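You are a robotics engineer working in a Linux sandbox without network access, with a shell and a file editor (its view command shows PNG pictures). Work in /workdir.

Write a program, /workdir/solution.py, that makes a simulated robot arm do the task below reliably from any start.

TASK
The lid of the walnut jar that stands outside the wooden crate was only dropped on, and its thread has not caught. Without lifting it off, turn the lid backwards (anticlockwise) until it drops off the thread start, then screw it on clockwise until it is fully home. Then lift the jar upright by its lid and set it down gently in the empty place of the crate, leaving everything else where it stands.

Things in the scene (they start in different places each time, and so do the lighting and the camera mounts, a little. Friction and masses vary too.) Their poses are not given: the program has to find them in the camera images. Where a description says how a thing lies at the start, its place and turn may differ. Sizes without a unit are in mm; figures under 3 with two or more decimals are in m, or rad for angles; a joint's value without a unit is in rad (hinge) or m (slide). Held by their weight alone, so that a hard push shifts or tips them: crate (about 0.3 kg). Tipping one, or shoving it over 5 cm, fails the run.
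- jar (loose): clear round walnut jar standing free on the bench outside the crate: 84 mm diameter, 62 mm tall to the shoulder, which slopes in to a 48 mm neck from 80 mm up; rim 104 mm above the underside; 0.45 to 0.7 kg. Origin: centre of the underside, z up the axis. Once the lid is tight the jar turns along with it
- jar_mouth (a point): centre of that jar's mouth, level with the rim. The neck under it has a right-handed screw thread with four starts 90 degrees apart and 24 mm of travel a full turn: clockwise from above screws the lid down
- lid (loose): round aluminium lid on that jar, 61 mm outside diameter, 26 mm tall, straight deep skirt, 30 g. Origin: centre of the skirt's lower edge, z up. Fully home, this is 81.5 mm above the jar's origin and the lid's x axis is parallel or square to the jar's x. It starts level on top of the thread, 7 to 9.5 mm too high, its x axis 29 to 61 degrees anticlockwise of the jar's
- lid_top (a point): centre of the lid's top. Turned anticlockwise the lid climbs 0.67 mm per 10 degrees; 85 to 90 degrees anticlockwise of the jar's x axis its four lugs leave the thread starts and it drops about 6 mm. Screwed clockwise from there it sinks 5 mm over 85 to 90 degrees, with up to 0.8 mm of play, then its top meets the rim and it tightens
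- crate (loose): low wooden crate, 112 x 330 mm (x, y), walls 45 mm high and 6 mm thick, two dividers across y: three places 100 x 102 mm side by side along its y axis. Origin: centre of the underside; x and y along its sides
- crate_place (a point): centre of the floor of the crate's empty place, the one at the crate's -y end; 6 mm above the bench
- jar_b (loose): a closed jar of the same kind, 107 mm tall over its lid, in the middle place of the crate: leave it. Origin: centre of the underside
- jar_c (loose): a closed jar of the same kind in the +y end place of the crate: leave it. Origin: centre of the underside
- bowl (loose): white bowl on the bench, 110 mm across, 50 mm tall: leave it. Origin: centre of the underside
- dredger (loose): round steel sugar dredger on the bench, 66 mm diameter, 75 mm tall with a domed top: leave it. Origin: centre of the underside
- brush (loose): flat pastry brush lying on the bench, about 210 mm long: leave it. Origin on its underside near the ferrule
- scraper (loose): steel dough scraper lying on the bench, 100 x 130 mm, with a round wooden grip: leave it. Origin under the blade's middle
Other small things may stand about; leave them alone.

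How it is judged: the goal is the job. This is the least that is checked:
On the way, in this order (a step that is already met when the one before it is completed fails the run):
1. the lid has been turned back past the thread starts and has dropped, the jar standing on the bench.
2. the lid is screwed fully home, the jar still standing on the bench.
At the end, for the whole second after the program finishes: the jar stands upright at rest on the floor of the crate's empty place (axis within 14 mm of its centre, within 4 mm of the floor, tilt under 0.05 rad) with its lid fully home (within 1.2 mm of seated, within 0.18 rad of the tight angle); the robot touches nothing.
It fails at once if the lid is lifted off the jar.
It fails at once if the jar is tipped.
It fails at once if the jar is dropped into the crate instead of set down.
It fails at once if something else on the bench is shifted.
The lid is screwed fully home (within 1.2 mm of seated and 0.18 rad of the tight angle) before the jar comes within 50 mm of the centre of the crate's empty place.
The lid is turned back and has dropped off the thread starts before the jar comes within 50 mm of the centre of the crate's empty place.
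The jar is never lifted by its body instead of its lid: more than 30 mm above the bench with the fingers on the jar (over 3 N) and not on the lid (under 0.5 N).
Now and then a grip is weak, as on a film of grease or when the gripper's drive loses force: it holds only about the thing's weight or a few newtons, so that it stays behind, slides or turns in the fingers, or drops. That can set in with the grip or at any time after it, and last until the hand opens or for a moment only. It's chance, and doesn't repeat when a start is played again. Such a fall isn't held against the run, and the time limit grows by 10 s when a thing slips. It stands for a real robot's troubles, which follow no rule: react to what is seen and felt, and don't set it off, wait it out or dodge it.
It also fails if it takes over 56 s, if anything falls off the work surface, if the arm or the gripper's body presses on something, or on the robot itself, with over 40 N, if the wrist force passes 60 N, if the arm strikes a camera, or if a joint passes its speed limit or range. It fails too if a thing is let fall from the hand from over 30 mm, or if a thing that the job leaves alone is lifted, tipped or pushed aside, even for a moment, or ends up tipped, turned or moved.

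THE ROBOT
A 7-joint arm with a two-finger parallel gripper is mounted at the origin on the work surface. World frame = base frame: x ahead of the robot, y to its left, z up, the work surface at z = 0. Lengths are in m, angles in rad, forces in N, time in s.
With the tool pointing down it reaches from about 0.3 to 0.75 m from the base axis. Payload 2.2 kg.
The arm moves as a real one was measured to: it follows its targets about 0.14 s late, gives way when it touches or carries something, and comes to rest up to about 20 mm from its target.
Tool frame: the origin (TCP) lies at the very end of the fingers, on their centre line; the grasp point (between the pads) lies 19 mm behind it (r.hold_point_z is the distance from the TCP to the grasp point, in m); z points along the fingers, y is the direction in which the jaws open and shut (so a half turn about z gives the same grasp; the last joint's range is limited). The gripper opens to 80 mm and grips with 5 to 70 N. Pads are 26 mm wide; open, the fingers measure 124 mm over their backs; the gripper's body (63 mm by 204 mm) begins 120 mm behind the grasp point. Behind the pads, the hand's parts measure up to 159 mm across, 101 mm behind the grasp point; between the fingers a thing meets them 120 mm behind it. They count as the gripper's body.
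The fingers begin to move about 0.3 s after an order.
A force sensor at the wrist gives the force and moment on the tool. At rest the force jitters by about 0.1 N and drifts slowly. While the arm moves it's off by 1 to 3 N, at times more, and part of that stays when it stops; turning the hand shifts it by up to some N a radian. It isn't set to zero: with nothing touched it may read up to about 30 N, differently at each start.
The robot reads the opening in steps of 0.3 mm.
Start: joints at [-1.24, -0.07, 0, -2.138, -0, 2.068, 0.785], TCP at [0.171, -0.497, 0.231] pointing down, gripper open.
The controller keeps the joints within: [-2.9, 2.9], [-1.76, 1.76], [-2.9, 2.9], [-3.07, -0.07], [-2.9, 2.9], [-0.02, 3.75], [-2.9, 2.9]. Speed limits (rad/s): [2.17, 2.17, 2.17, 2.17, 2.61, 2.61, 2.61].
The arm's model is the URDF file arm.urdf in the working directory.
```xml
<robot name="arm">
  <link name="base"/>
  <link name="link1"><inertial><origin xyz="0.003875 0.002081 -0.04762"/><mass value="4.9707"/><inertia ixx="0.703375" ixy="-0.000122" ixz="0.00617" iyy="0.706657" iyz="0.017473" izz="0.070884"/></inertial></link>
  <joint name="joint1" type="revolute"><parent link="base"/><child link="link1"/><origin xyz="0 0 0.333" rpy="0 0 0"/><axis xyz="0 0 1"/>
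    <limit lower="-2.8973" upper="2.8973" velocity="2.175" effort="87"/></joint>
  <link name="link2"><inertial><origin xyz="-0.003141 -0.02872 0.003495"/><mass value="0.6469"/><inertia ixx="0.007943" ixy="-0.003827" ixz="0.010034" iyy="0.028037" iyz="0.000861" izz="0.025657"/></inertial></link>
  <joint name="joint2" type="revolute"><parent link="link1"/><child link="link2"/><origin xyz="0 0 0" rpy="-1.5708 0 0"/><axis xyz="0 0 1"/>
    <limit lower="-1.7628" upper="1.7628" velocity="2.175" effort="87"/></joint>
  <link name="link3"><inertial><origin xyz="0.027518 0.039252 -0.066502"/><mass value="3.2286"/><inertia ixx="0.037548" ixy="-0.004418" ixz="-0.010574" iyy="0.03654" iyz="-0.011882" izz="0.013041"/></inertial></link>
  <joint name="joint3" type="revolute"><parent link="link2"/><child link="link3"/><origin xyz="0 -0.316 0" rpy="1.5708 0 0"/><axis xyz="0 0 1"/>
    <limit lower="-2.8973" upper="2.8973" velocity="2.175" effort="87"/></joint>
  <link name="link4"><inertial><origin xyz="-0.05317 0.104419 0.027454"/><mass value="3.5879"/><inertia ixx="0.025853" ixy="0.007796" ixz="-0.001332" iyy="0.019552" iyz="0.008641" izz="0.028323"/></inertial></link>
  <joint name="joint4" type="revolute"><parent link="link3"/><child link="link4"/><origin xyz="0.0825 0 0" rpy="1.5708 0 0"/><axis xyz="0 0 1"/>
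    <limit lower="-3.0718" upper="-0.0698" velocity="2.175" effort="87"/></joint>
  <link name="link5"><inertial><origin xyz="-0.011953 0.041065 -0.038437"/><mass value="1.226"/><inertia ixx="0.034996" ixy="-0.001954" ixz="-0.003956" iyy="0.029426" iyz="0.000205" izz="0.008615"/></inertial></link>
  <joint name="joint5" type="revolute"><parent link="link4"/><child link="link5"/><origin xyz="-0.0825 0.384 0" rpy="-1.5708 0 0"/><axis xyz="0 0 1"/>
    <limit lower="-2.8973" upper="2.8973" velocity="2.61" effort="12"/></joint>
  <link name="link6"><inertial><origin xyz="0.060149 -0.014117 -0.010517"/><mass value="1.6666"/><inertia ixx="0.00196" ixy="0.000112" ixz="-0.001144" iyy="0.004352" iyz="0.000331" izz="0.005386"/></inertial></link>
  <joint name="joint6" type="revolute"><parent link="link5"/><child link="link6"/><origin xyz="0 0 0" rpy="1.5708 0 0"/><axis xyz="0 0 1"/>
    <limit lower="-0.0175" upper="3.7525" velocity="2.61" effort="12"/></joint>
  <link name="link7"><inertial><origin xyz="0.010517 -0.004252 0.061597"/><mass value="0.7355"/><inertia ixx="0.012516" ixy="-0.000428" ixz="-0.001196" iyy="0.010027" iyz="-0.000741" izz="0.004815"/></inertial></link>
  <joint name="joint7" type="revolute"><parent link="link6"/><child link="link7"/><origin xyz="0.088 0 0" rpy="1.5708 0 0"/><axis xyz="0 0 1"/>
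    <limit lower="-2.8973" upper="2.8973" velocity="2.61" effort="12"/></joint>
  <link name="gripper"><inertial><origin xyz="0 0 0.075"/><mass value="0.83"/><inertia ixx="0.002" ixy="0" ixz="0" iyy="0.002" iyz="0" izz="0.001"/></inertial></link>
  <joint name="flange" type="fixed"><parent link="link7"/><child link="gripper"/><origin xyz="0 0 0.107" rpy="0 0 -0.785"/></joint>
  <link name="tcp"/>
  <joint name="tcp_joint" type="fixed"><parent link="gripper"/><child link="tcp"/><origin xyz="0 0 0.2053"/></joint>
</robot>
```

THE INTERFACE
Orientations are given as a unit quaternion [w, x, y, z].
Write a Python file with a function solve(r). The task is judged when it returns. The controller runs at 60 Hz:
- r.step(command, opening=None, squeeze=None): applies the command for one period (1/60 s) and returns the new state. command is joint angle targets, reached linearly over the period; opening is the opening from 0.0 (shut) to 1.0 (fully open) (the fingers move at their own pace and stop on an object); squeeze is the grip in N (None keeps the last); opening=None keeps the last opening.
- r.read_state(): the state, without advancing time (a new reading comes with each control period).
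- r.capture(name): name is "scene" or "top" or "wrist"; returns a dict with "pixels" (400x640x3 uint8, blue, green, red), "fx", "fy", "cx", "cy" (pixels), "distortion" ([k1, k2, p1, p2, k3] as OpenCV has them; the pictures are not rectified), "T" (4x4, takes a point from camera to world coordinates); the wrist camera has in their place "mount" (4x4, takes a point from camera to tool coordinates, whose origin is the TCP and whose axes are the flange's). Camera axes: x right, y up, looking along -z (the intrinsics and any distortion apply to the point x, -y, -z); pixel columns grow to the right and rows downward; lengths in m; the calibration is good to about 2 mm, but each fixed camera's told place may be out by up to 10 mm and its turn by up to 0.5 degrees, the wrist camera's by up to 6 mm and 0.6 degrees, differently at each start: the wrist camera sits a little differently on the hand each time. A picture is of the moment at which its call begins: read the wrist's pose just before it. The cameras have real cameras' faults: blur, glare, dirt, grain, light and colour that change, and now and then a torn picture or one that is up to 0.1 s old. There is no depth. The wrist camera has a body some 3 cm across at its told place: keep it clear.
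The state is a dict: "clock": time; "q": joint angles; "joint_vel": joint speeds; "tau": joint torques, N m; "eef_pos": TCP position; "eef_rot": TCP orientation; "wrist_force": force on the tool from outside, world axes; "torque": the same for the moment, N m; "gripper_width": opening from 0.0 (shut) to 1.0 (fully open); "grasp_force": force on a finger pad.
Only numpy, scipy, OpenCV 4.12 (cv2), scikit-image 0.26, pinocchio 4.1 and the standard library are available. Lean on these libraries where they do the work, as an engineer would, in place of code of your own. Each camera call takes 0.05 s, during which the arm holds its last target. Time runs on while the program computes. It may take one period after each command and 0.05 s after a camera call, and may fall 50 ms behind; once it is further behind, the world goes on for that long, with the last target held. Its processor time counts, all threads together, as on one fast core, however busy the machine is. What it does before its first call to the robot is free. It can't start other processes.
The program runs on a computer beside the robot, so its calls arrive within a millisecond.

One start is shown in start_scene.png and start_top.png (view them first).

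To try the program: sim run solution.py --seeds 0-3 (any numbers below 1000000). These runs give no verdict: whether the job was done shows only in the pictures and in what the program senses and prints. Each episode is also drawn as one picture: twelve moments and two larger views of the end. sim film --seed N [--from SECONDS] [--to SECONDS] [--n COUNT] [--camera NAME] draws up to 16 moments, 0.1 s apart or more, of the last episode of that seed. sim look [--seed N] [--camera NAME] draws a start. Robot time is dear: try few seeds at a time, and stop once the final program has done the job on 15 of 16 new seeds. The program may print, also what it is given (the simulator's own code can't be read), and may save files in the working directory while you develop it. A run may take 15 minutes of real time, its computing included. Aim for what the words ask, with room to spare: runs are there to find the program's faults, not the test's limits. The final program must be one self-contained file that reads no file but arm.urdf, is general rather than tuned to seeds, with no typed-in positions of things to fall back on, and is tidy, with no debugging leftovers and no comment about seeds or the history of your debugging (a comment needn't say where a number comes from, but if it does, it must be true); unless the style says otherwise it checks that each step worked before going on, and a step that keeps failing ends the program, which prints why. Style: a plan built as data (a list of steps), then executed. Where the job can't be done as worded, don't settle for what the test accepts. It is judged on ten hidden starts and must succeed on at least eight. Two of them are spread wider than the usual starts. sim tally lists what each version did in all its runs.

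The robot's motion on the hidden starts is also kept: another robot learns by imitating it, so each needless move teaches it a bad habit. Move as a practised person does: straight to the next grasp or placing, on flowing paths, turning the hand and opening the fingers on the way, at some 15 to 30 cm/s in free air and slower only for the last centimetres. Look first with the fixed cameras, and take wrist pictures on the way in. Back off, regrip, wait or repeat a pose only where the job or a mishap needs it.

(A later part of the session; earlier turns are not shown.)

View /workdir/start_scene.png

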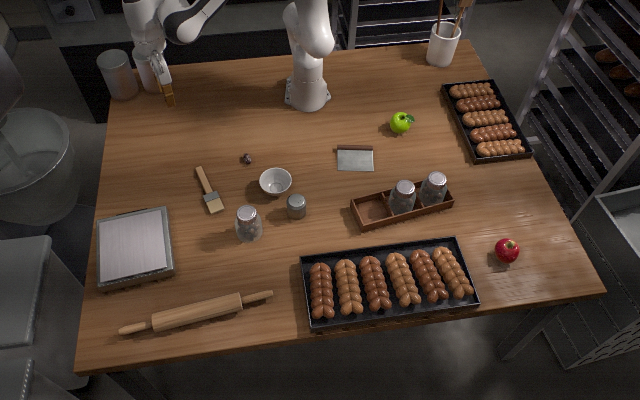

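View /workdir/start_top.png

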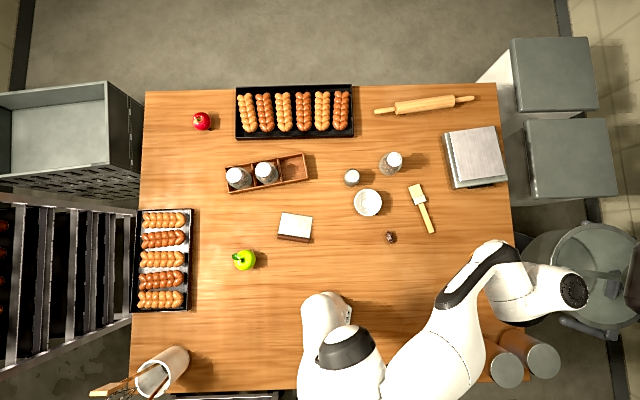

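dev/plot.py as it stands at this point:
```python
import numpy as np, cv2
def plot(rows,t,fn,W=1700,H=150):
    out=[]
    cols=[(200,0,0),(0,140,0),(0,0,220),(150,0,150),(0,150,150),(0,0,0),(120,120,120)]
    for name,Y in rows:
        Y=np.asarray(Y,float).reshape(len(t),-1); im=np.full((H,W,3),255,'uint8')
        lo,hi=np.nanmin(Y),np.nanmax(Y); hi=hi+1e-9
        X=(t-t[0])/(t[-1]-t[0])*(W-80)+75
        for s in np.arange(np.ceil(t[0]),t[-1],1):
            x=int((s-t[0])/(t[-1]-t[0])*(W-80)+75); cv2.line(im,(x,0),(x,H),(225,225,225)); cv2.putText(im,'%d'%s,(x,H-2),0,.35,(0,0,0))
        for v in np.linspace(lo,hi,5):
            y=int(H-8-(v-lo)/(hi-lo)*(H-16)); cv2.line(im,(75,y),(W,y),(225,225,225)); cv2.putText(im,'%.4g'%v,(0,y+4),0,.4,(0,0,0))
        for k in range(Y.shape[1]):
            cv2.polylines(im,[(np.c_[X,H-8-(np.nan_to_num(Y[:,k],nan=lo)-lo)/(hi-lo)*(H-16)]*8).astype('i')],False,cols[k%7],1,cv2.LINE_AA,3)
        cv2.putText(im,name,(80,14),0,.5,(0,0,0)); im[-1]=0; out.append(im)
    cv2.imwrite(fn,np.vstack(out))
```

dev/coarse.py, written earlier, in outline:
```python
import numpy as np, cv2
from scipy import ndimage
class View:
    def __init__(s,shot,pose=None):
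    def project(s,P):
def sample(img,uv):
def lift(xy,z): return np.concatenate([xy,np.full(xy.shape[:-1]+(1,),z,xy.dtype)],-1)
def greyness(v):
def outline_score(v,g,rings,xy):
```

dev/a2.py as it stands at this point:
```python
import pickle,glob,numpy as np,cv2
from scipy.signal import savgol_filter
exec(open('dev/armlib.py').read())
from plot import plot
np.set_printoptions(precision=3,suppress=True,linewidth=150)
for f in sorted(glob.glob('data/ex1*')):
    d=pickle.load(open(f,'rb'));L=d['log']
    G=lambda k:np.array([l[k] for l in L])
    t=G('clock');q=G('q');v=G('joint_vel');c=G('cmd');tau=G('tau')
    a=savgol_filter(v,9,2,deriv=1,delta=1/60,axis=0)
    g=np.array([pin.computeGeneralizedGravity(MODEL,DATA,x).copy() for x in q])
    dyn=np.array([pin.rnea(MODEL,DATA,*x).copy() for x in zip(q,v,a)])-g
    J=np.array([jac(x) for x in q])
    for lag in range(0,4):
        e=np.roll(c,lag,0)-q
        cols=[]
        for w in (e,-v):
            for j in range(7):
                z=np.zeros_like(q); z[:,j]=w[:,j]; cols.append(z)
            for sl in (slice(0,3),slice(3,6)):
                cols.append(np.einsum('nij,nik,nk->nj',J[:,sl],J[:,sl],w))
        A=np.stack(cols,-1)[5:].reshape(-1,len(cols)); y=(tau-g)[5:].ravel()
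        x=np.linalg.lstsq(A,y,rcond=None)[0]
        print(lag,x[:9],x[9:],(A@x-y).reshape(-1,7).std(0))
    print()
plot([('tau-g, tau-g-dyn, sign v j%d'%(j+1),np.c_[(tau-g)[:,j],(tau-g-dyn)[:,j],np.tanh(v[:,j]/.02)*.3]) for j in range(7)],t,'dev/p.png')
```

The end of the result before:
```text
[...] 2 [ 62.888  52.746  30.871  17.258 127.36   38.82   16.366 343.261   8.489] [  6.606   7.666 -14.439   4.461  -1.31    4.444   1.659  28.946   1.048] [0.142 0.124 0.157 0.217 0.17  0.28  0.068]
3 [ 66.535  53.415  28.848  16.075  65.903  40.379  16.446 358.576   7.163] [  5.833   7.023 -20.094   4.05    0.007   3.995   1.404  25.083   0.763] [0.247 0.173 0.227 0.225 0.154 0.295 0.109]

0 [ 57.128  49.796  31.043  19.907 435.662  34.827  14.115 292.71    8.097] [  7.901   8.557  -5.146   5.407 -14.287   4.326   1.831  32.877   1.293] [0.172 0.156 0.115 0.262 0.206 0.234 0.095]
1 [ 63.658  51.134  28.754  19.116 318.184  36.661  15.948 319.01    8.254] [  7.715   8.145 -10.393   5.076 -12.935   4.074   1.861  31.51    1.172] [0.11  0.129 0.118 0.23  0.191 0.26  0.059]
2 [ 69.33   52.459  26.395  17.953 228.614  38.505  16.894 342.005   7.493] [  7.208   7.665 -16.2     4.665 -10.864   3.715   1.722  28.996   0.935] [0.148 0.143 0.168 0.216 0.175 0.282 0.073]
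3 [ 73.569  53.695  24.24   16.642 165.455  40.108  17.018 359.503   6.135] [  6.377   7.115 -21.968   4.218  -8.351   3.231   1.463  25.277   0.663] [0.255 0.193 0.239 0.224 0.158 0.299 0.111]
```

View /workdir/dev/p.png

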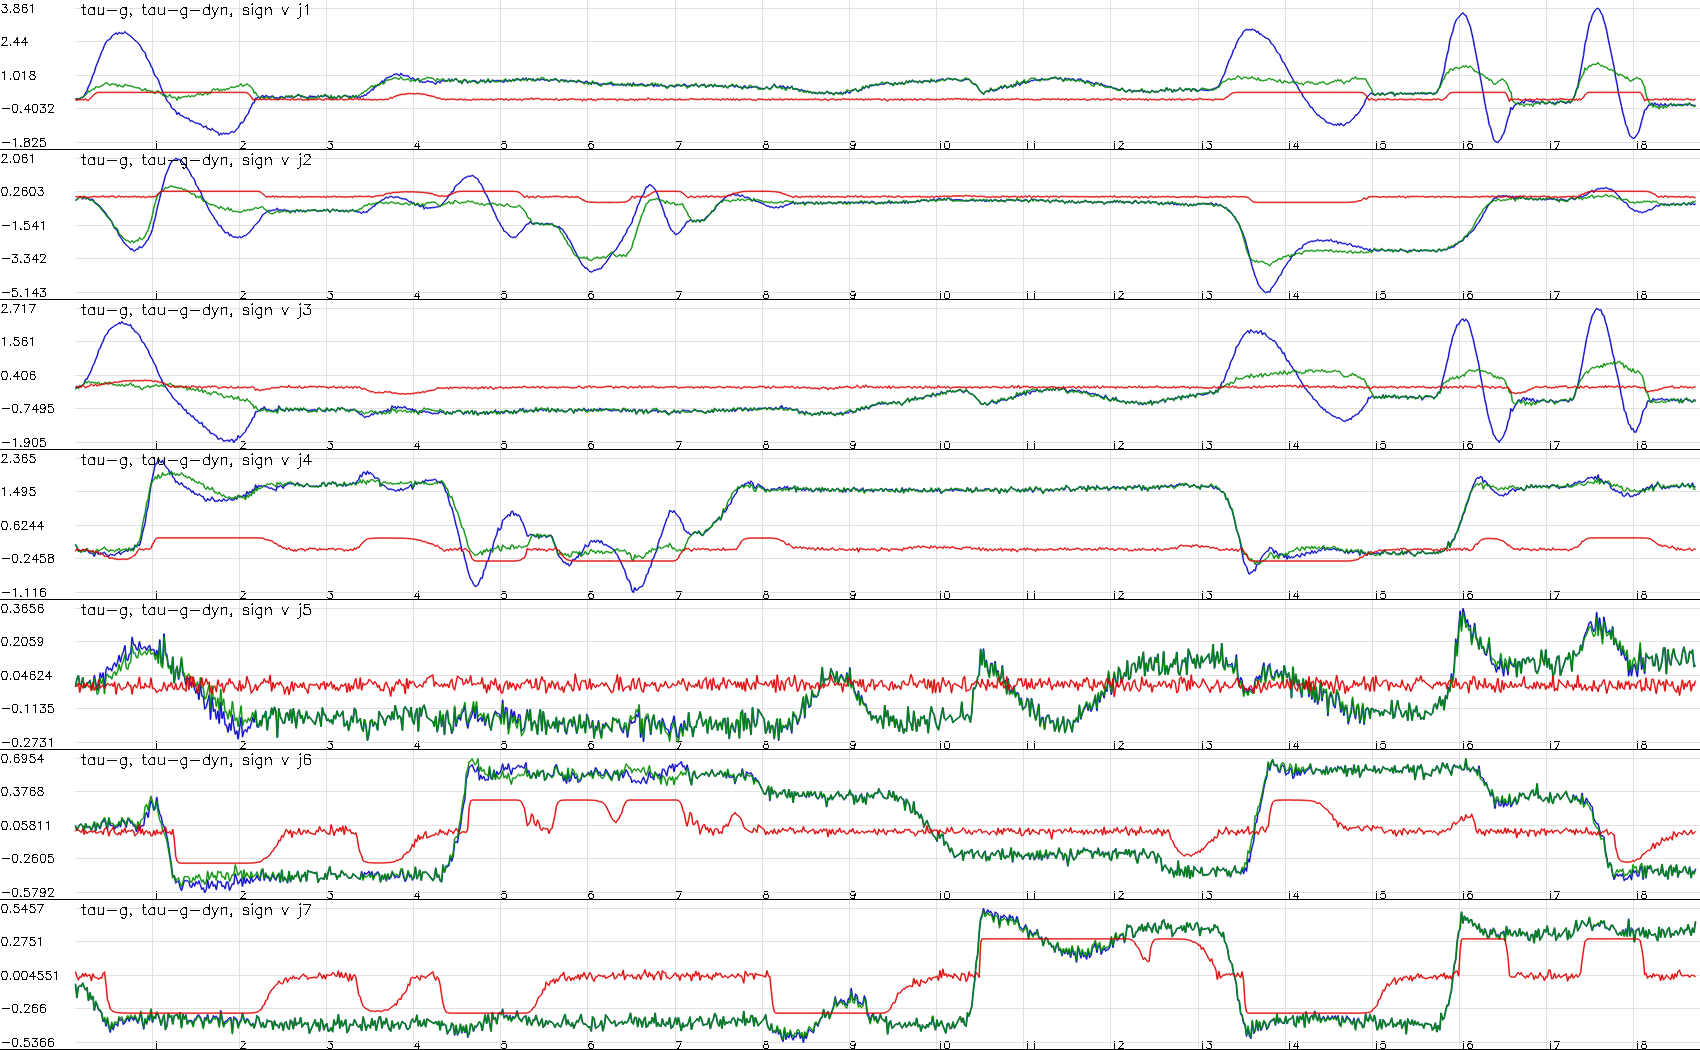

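```bash
cd /workdir; cat > dev/a2.py <<'E'
import pickle,glob,numpy as np,cv2
from scipy.signal import savgol_filter
exec(open('dev/armlib.py').read())
from plot import plot
np.set_printoptions(precision=3,suppress=True,linewidth=170)
FL=MODEL.getFrameId('gripper')
for f in sorted(glob.glob('data/ex1*')):
    d=pickle.load(open(f,'rb'));L=d['log']
    G=lambda k:np.array([l[k] for l in L])
    t=G('clock');q=G('q');v=G('joint_vel');c=G('cmd');tau=G('tau')
    a=savgol_filter(v,9,2,deriv=1,delta=1/60,axis=0)
    g=np.array([pin.computeGeneralizedGravity(MODEL,DATA,x).copy() for x in q])
    dyn=np.array([pin.rnea(MODEL,DATA,*x).copy() for x in zip(q,v,a)])-g
    cor=np.array([pin.rnea(MODEL,DATA,x,y,0*y).copy() for x,y in zip(q,v)])-g
    J=np.array([pin.computeFrameJacobian(MODEL,DATA,x,FL,pin.LOCAL_WORLD_ALIGNED) for x in q])
    for lag in (0,.5,1,1.5):
        k=int(lag);e=np.roll(c,k,0)*(1-lag+k)+np.roll(c,k+1,0)*(lag-k)-q
        cols=[]
        for w in (e,-v):
            for j in range(7):
                z=np.zeros_like(q); z[:,j]=w[:,j]; cols.append(z)
            for sl in (slice(0,3),slice(3,6)):
                cols.append(np.einsum('nij,nik,nk->nj',J[:,sl],J[:,sl],w))
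        cols+=[cor,J[:,2],g]
        for j in range(7):
            z=np.zeros_like(q); z[:,j]=1; cols.append(z)
        A=np.stack(cols,-1)[5:].reshape(-1,len(cols)); y=(tau-g)[5:].ravel()
        x=np.linalg.lstsq(A,y,rcond=None)[0]
        print(lag,x[:9],x[9:18],'\n   ',x[18:],(A@x-y).reshape(-1,7).std(0))
    Kq=np.diag([40,30,50,25,35,25,10.]);Dq=np.diag([4,6,5,5,3,2,1.])
    K=Kq+np.einsum('nij,i,nik->njk',J,[400]*3+[15]*3,J);D=Dq+np.einsum('nij,i,nik->njk',J,[37]*3+[2]*3,J)
    u=np.einsum('njk,nk->nj',K,np.roll(c,1,0)-q)-np.einsum('njk,nk->nj',D,v)
    for j in range(7):
        m=np.abs(v[:,j])>0.012; m[:3]=0
        if m.sum()>10: print(' j',j+1,np.linalg.lstsq(np.c_[np.sign(v[m,j]),v[m,j],a[m,j],np.ones(m.sum())],(u-dyn+cor)[m,j],rcond=None)[0])
plot([('tau-g, u, u-dyn j%d'%(j+1),np.c_[(tau-g)[:,j],u[:,j],(u-dyn+cor)[:,j]][3:]) for j in range(7)],t[3:],'dev/p.png')
E
python3 dev/a2.py
```

View /workdir/dev/p.png

```text
0 [  34.145   32.036   49.312   25.027 -414.314   25.406   10.481  323.041   11.142] [ 5.331  6.074  6.873  5.659 -4.799  2.866  1.261 34.679  1.758] 
    [ 0.54   0.333 -0.014  0.079 -0.335 -0.002  0.342 -0.024  0.054 -0.086] [0.106 0.097 0.084 0.088 0.045 0.049 0.091]
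0.5 [  36.351   31.279   49.511   25.079 -261.564   25.31    10.525  349.622   12.601] [ 5.29   6.025  6.254  5.644 -4.402  2.665  1.192 35.475  1.866] 
    [ 0.38   0.197 -0.008  0.048 -0.195 -0.003  0.215 -0.016  0.036 -0.081] [0.079 0.073 0.065 0.067 0.038 0.041 0.065]
1 [  38.746   30.353   49.709   24.985 -101.186   25.21    10.271  379.026   14.071] [ 5.228  5.965  5.391  5.603 -3.942  2.455  1.082 36.219  1.95 ] 
    [ 0.187  0.029 -0.002  0.015 -0.069 -0.004  0.1   -0.007  0.02  -0.077] [0.052 0.051 0.047 0.049 0.033 0.036 0.041]
1.5 [ 41.155  29.526  49.687  24.732  36.46   25.222   9.774 407.68   15.241] [ 5.126  5.91   4.432  5.511 -3.485  2.249  0.944 36.409  1.971] 
    [-0.015 -0.155  0.004 -0.018  0.052 -0.005 -0.009 -0.     0.007 -0.075] [0.042 0.042 0.043 0.043 0.033 0.035 0.034]
 j 1 [0.52  0.923 0.176 0.52 ]
 j 2 [ 1.469  0.493  0.316 -1.474]
 j 3 [ 0.638 -5.677  0.308 -0.355]
 j 4 [0.88  0.951 0.151 0.662]
 j 6 [0.459 0.46  0.07  0.072]
 j 7 [0.393 0.07  0.05  0.07 ]
0 [  35.941   32.902   42.669   24.424 -549.624   25.364   10.845  322.793   10.588] [ 5.605  6.607  5.136  5.799 -1.152  2.942  1.313 34.609  1.678] 
    [ 0.116  0.63  -0.01   0.029 -0.154 -0.124  0.104 -0.049  0.025 -0.081] [0.118 0.106 0.087 0.103 0.047 0.052 0.09 ]
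0.5 [  37.634   31.907   44.886   24.705 -341.285   25.295   10.888  349.728   12.143] [ 5.473  6.386  4.83   5.759 -1.061  2.704  1.242 35.436  1.802] 
    [ 0.067  0.397 -0.005  0.013 -0.075 -0.089  0.058 -0.033  0.016 -0.077] [0.089 0.079 0.07  0.076 0.039 0.042 0.064]
1 [  39.327   30.685   47.37    24.87  -121.217   25.233   10.578  379.724   13.75 ] [ 5.305  6.151  4.098  5.698 -0.911  2.455  1.123 36.222  1.907] 
    [ 0.007  0.143 -0.001 -0.001 -0.002 -0.048  0.016 -0.015  0.008 -0.073] [0.06  0.056 0.055 0.053 0.034 0.036 0.04 ]
1.5 [ 40.932  29.537  49.617  24.871  67.507  25.29    9.972 409.177  15.073] [ 5.099  5.935  3.09   5.595 -0.722  2.214  0.971 36.455  1.949] 
    [-0.057 -0.205  0.004 -0.014  0.038 -0.01   0.005 -0.001  0.008 -0.072] [0.049 0.048 0.049 0.043 0.034 0.034 0.034]
 j 1 [0.427 1.368 0.19  0.427]
 j 2 [ 1.44   0.133  0.38  -1.641]
 j 3 [  1.081 -29.031  -0.494  -0.159]
 j 4 [0.875 0.822 0.172 0.68 ]
 j 6 [0.487 0.346 0.077 0.053]
 j 7 [0.392 0.07  0.05  0.069]
0 [  36.523   33.273   44.489   24.958 -566.28    24.79    10.668  324.293   10.8  ] [ 5.713  6.534  7.618  5.894 -1.999  2.735  1.276 34.787  1.72 ] 
    [ 0.155 -0.274 -0.004  0.023 -0.539 -0.092  0.396 -0.052  0.082 -0.082] [0.128 0.116 0.101 0.091 0.047 0.049 0.09 ]
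0.5 [  38.08    32.127   46.069   25.092 -345.16    24.857   10.686  350.208   12.342] [ 5.544  6.327  6.632  5.817 -2.058  2.556  1.205 35.517  1.839] 
    [ 0.1   -0.042 -0.004  0.009 -0.299 -0.067  0.218 -0.033  0.044 -0.077] [0.096 0.085 0.079 0.068 0.04  0.041 0.064]
1 [  39.664   30.75    47.815   25.124 -113.517   24.94    10.366  378.822   13.919] [ 5.341  6.107  5.161  5.724 -2.053  2.368  1.089 36.187  1.935] 
    [ 0.032  0.175 -0.003 -0.005 -0.067 -0.039  0.045 -0.013  0.006 -0.074] [0.063 0.058 0.058 0.048 0.034 0.035 0.04 ]
1.5 [ 41.243  29.46   49.291  25.021  84.369  25.132   9.773 406.817  15.193] [ 5.108  5.909  3.456  5.595 -1.947  2.185  0.943 36.318  1.966] 
    [-0.04   0.28  -0.002 -0.019  0.123 -0.013 -0.092  0.003 -0.022 -0.072] [0.05  0.047 0.048 0.043 0.034 0.033 0.034]
 j 1 [0.471 1.384 0.168 0.471]
 j 2 [ 1.462  0.262  0.334 -1.689]
 j 3 [  0.839 -11.007  -1.343  -0.136]
 j 4 [0.895 0.505 0.161 0.715]
 j 6 [0.478 0.415 0.077 0.053]
 j 7 [0.392 0.07  0.05  0.069]
0 [  35.643   32.517   45.723   24.338 -685.393   25.018   10.952  327.715   10.58 ] [ 5.606  6.466  7.506  5.816 -0.164  2.845  1.317 35.453  1.692] 
    [ 0.208  1.117 -0.014  0.044 -0.051 -0.066 -0.019 -0.052 -0.013 -0.084] [0.132 0.118 0.102 0.102 0.047 0.053 0.09 ]
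0.5 [  37.467   31.593   47.037   24.67  -431.395   24.996   10.884  353.275   12.199] [ 5.482  6.282  6.538  5.766 -0.953  2.627  1.232 36.037  1.822] 
    [ 0.144  0.794 -0.009  0.024  0.017 -0.049 -0.044 -0.034 -0.014 -0.079] [0.099 0.086 0.08  0.075 0.039 0.043 0.064]
1 [  39.362   30.437   48.494   24.894 -160.768   24.97    10.468  381.637   13.883] [ 5.325  6.082  5.116  5.694 -1.751  2.396  1.104 36.566  1.932] 
    [ 0.068  0.457 -0.004  0.003  0.075 -0.028 -0.064 -0.015 -0.016 -0.075] [0.066 0.058 0.059 0.051 0.033 0.037 0.04 ]
1.5 [ 41.234  29.356  49.708  24.954  75.174  25.04    9.781 409.455  15.282] [ 5.13   5.9    3.472  5.58  -2.366  2.17   0.947 36.57   1.977] 
    [-0.012  0.036  0.002 -0.018  0.101 -0.011 -0.054  0.002 -0.01  -0.073] [0.05  0.047 0.049 0.044 0.032 0.035 0.033]
 j 1 [0.505 1.398 0.111 0.505]
 j 2 [ 1.449  0.344  0.33  -1.719]
 j 3 [ 0.559  5.302 -1.409 -0.107]
 j 4 [0.902 0.485 0.155 0.724]
 j 6 [0.474 0.475 0.082 0.06 ]
 j 7 [0.393 0.069 0.05  0.07 ]
```

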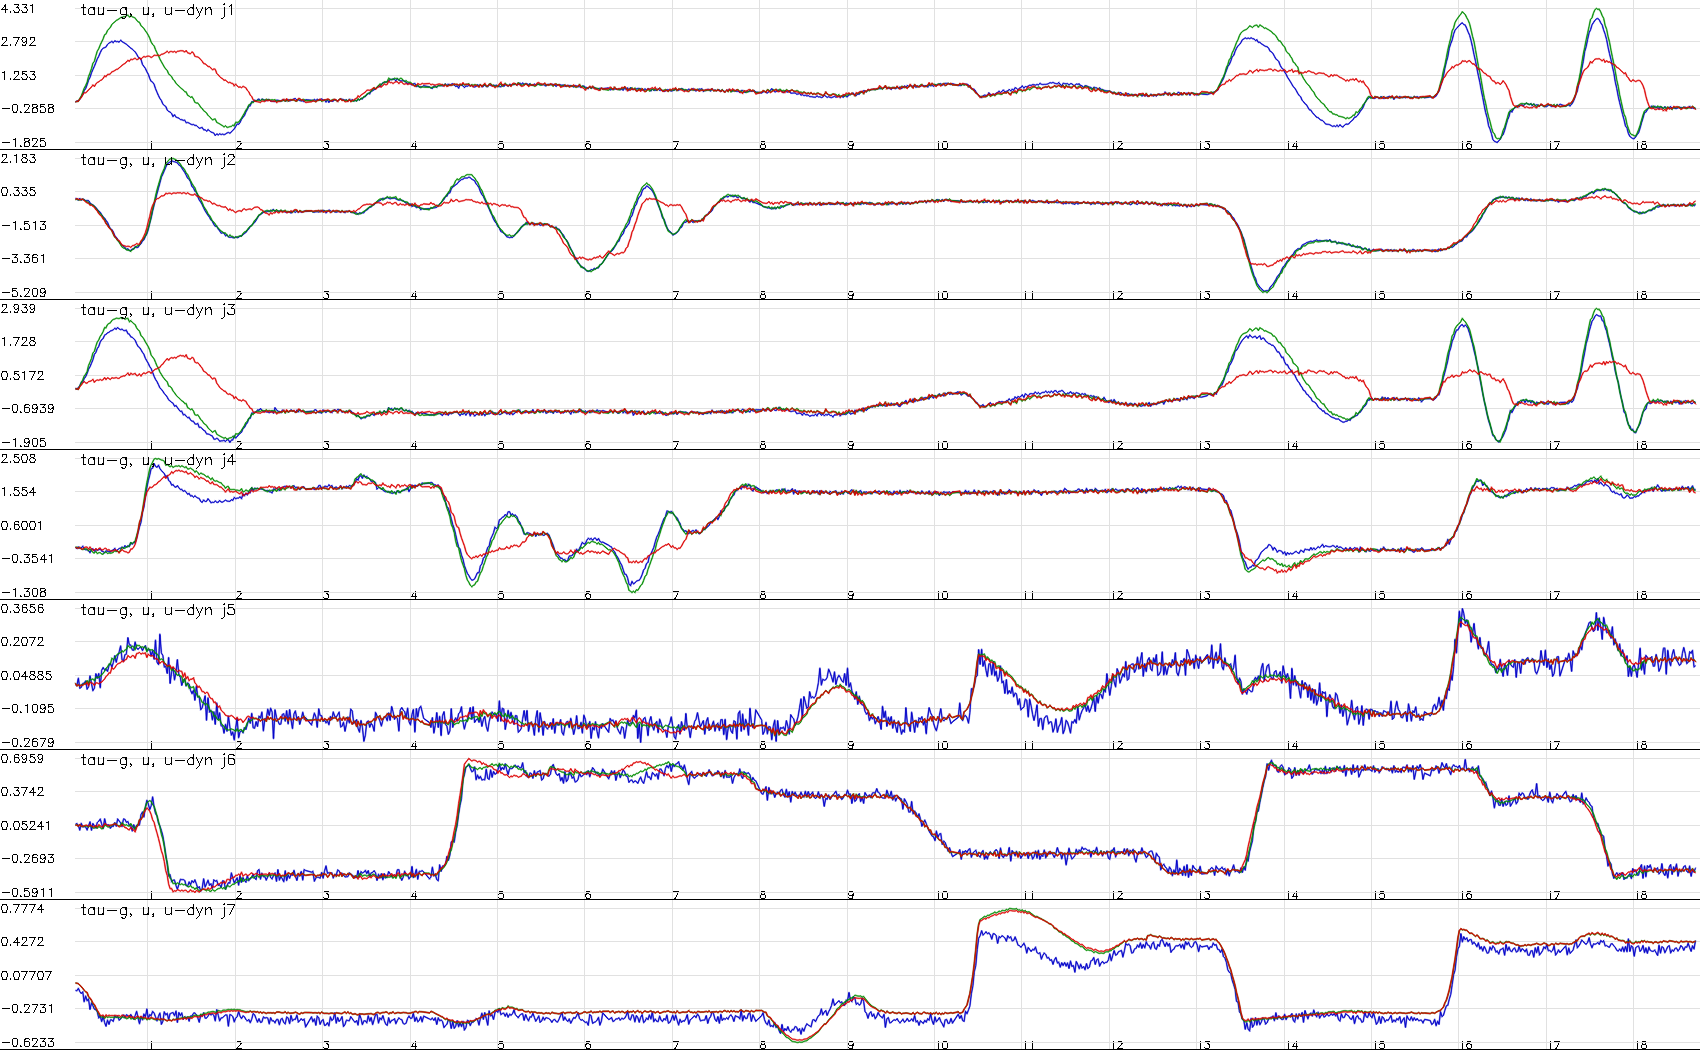

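```bash
cd /workdir; cat > dev/a3.py <<'E'
import pickle,glob,numpy as np,cv2
from coarse import *
ims=[]
for f in sorted(glob.glob('data/ex1*')):
    d=pickle.load(open(f,'rb')); row=[]
    for i in (3,5):
        s=d['pics'][i][1]; im=s['pixels'][125:325,205:425].astype('f'); im=(im/np.percentile(im,99.5)*255).clip(0,255).astype('uint8')
        row.append(cv2.resize(im,None,fx=2.2,fy=2.2,interpolation=cv2.INTER_CUBIC))
    ims.append(np.vstack(row))
cv2.imwrite('dev/w.png',np.hstack(ims))
ims=[]
for k in (2,7):
    s=pickle.load(open('data/start%03d.pkl'%k,'rb'))['wrist'][0]; v=View(s,s['mount'])
    ims.append(cv2.resize(s['pixels'][215:],None,fx=3,fy=3,interpolation=cv2.INTER_CUBIC))
print(v.project(np.array([[.013,.04,0],[-.013,.04,0],[.013,-.04,0],[-.013,-.04,0],[0,0,-.027]])))
cv2.imwrite('dev/p.png',np.vstack(ims))
E
python3 dev/a3.py
```

View /workdir/dev/w.png

View /workdir/dev/p.png

```text
[[394.31695448 230.96891567]
 [391.38850698 277.83794317]
 [234.86137663 231.12367484]
 [237.70414799 277.98437831]
 [314.97034696 279.37715857]]
```

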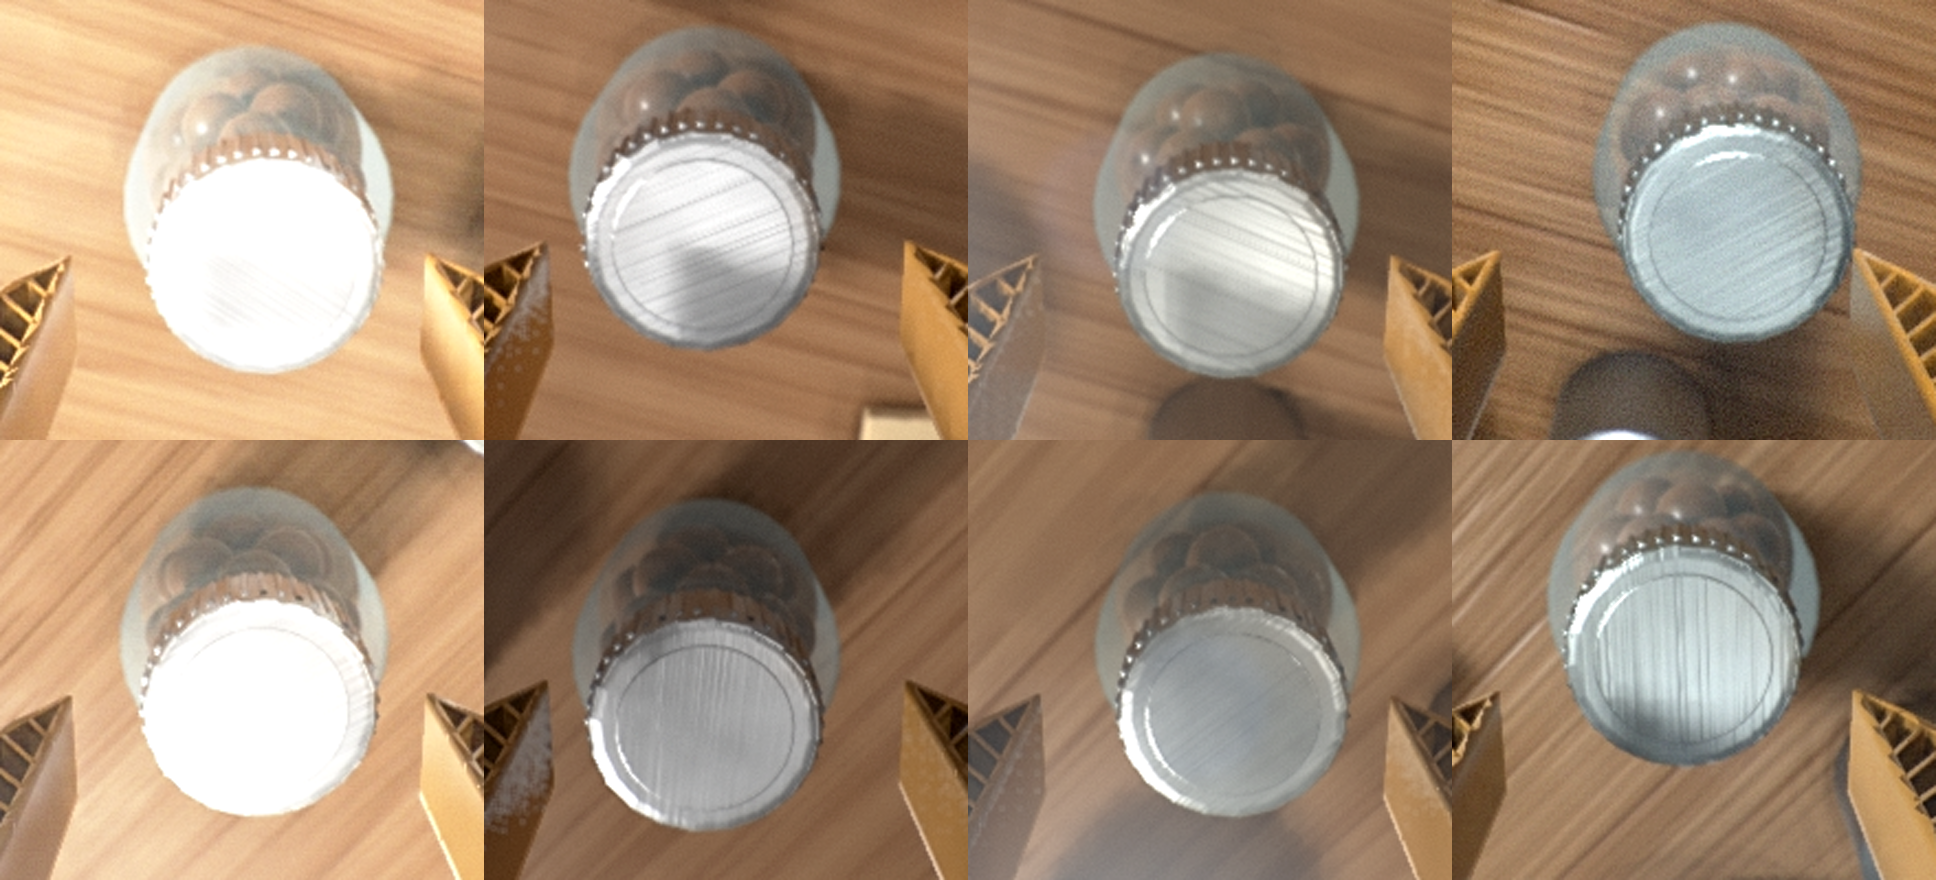

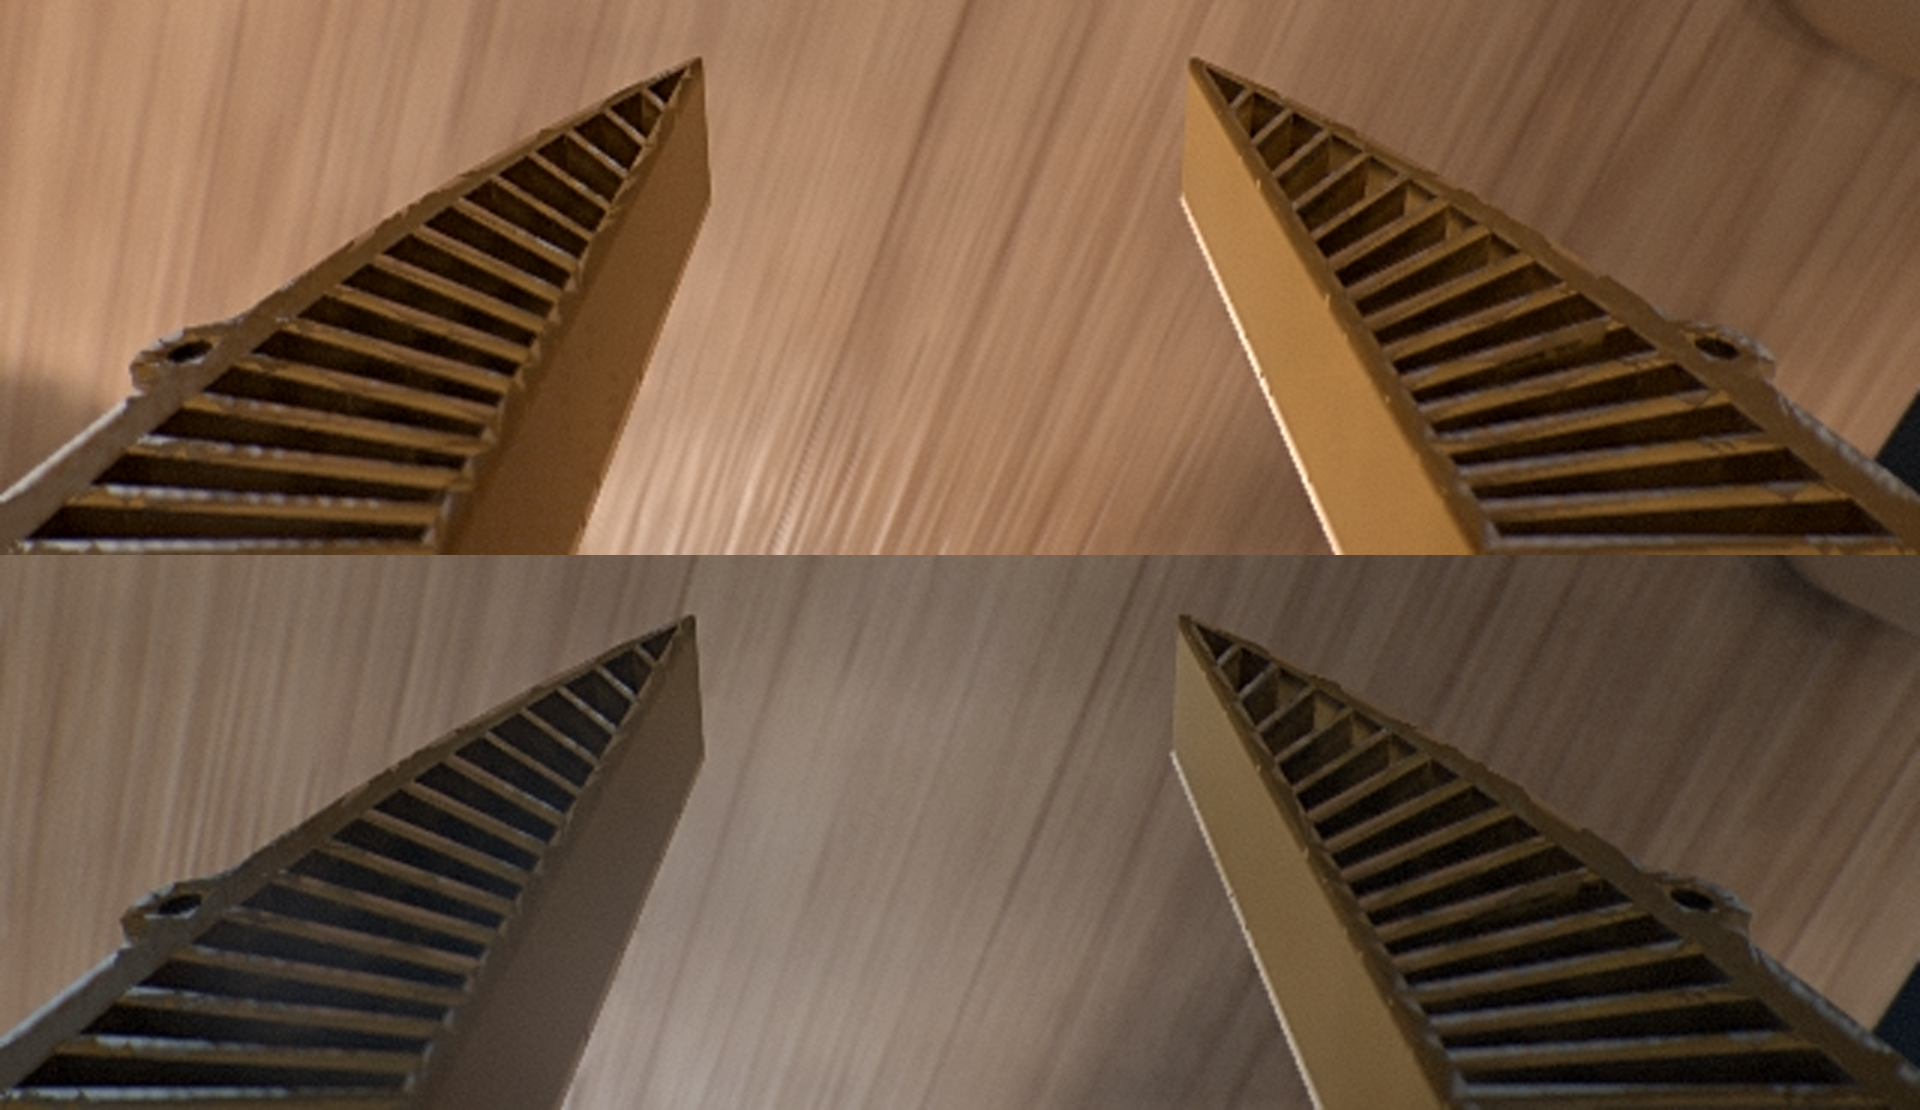

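```bash
cd /workdir; cat > dev/a4.py <<'E'
import pickle,glob,numpy as np,cv2,itertools
from coarse import *
from scipy.optimize import least_squares
from scipy.spatial.transform import Rotation as Ro
exec(open('dev/armlib.py').read())
np.set_printoptions(precision=2,suppress=True,linewidth=170)
def rays(s,uv):
    K=np.array([[s['fx'],0,s['cx']],[0,s['fy'],s['cy']],[0,0,1]])
    n=cv2.undistortPoints(np.array(uv,float).reshape(-1,1,2),K,np.array(s['distortion'])).reshape(-1,2)
    return np.c_[n[:,0],-n[:,1],-np.ones(len(n))]
def hit(T,r,z,ax=2):
    d=r@T[:3,:3].T; return T[:3,3]+d*((z-T[ax,3])/d[:,ax])[:,None]
def adj(M,x):
    M=M.copy(); M[:3,:3]=Ro.from_rotvec(x[3:6]).as_matrix()@M[:3,:3]; M[:3,3]+=x[:3]; return M
if __name__=='__main__':
  out={};rows=[]
  for f in sorted(glob.glob('data/ex1*')):
    d=pickle.load(open(f,'rb')); P=d['pics']; M0=P[0][1]['mount']
    Ts=[fk(st['q']) for st,_ in P]
    mask=np.full((400,640),255,'uint8'); cv2.fillPoly(mask,[np.array([[250,215],[255,300],[215,400],[0,400],[0,340]]),np.array([[385,215],[380,300],[420,400],[640,400],[640,340]])],0)
    sift=cv2.SIFT_create(contrastThreshold=0.005,edgeThreshold=15); F=[]
    for st,s in P:
        g=cv2.createCLAHE(3,(4,4)).apply(s['pixels'][...,1]); k,de=sift.detectAndCompute(g,mask); F.append((rays(s,[a.pt for a in k]),de))
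    pairs=[]
    for i,j in itertools.combinations(range(len(P)),2):
        m=[a for a,b in cv2.BFMatcher().knnMatch(F[i][1],F[j][1],k=2) if a.distance<.8*b.distance]
        if not m: continue
        a=F[i][0][[x.queryIdx for x in m]];b=F[j][0][[x.trainIdx for x in m]]
        ok=np.linalg.norm(hit(Ts[i]@M0,a,0)-hit(Ts[j]@M0,b,0),axis=1)<0.02
        pairs.append((i,j,a[ok],b[ok]))
    res=lambda x:np.concatenate([(hit(Ts[i]@adj(M0,x),a,0)-hit(Ts[j]@adj(M0,x),b,0))[:,:2].ravel() for i,j,a,b in pairs])*1000
    x=np.zeros(6)
    for sc in (3,1,.4): x=least_squares(res,x,loss='cauchy',f_scale=sc,x_scale=1e-3).x
    e=res(x); print(f,len(e),np.median(abs(e)),x[:3]*1000,np.degrees(x[3:]))
    out[f]=adj(M0,x)
    s=P[1][1]; v=View(s,out[f]); row=[]
    for X in (0.013,-0.013):
        Z,Y=np.meshgrid(np.arange(0.005,-0.085,-.0002),np.arange(-0.07,0.07,.0002),indexing='ij')
        im=sample(v.img,v.project(np.stack([Z*0+X,Y,Z],-1))); im=(im/np.percentile(im,99)*255).clip(0,255).astype('uint8')
        for y in (-40,40): im[::4,350+y*5]=(0,255,0)
        im[25,::4]=(0,255,0); row.append(im)
    rows.append(np.hstack(row))
  cv2.imwrite('dev/p.png',np.vstack(rows)); pickle.dump(out,open('data/mounts.pkl','wb'))
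E
python3 dev/a4.py
```

View /workdir/dev/p.png

```text
data/ex1_495_129.pkl 4816 0.6349795540092212 [ 3.2  -3.46  1.95] [-0.51  0.16  0.13]
data/ex1_574_300.pkl 3718 0.7814758706086722 [-0.08 -1.03  3.51] [-0.23  0.13 -0.04]
data/ex1_595_254.pkl 3840 0.6590514355043209 [ 5.03 -1.35 -0.36] [ 0.22 -0.01 -0.27]
data/ex1_639_219.pkl 5130 0.64279460386725 [2.81 3.23 0.58] [-0.2   0.15  0.14]
```

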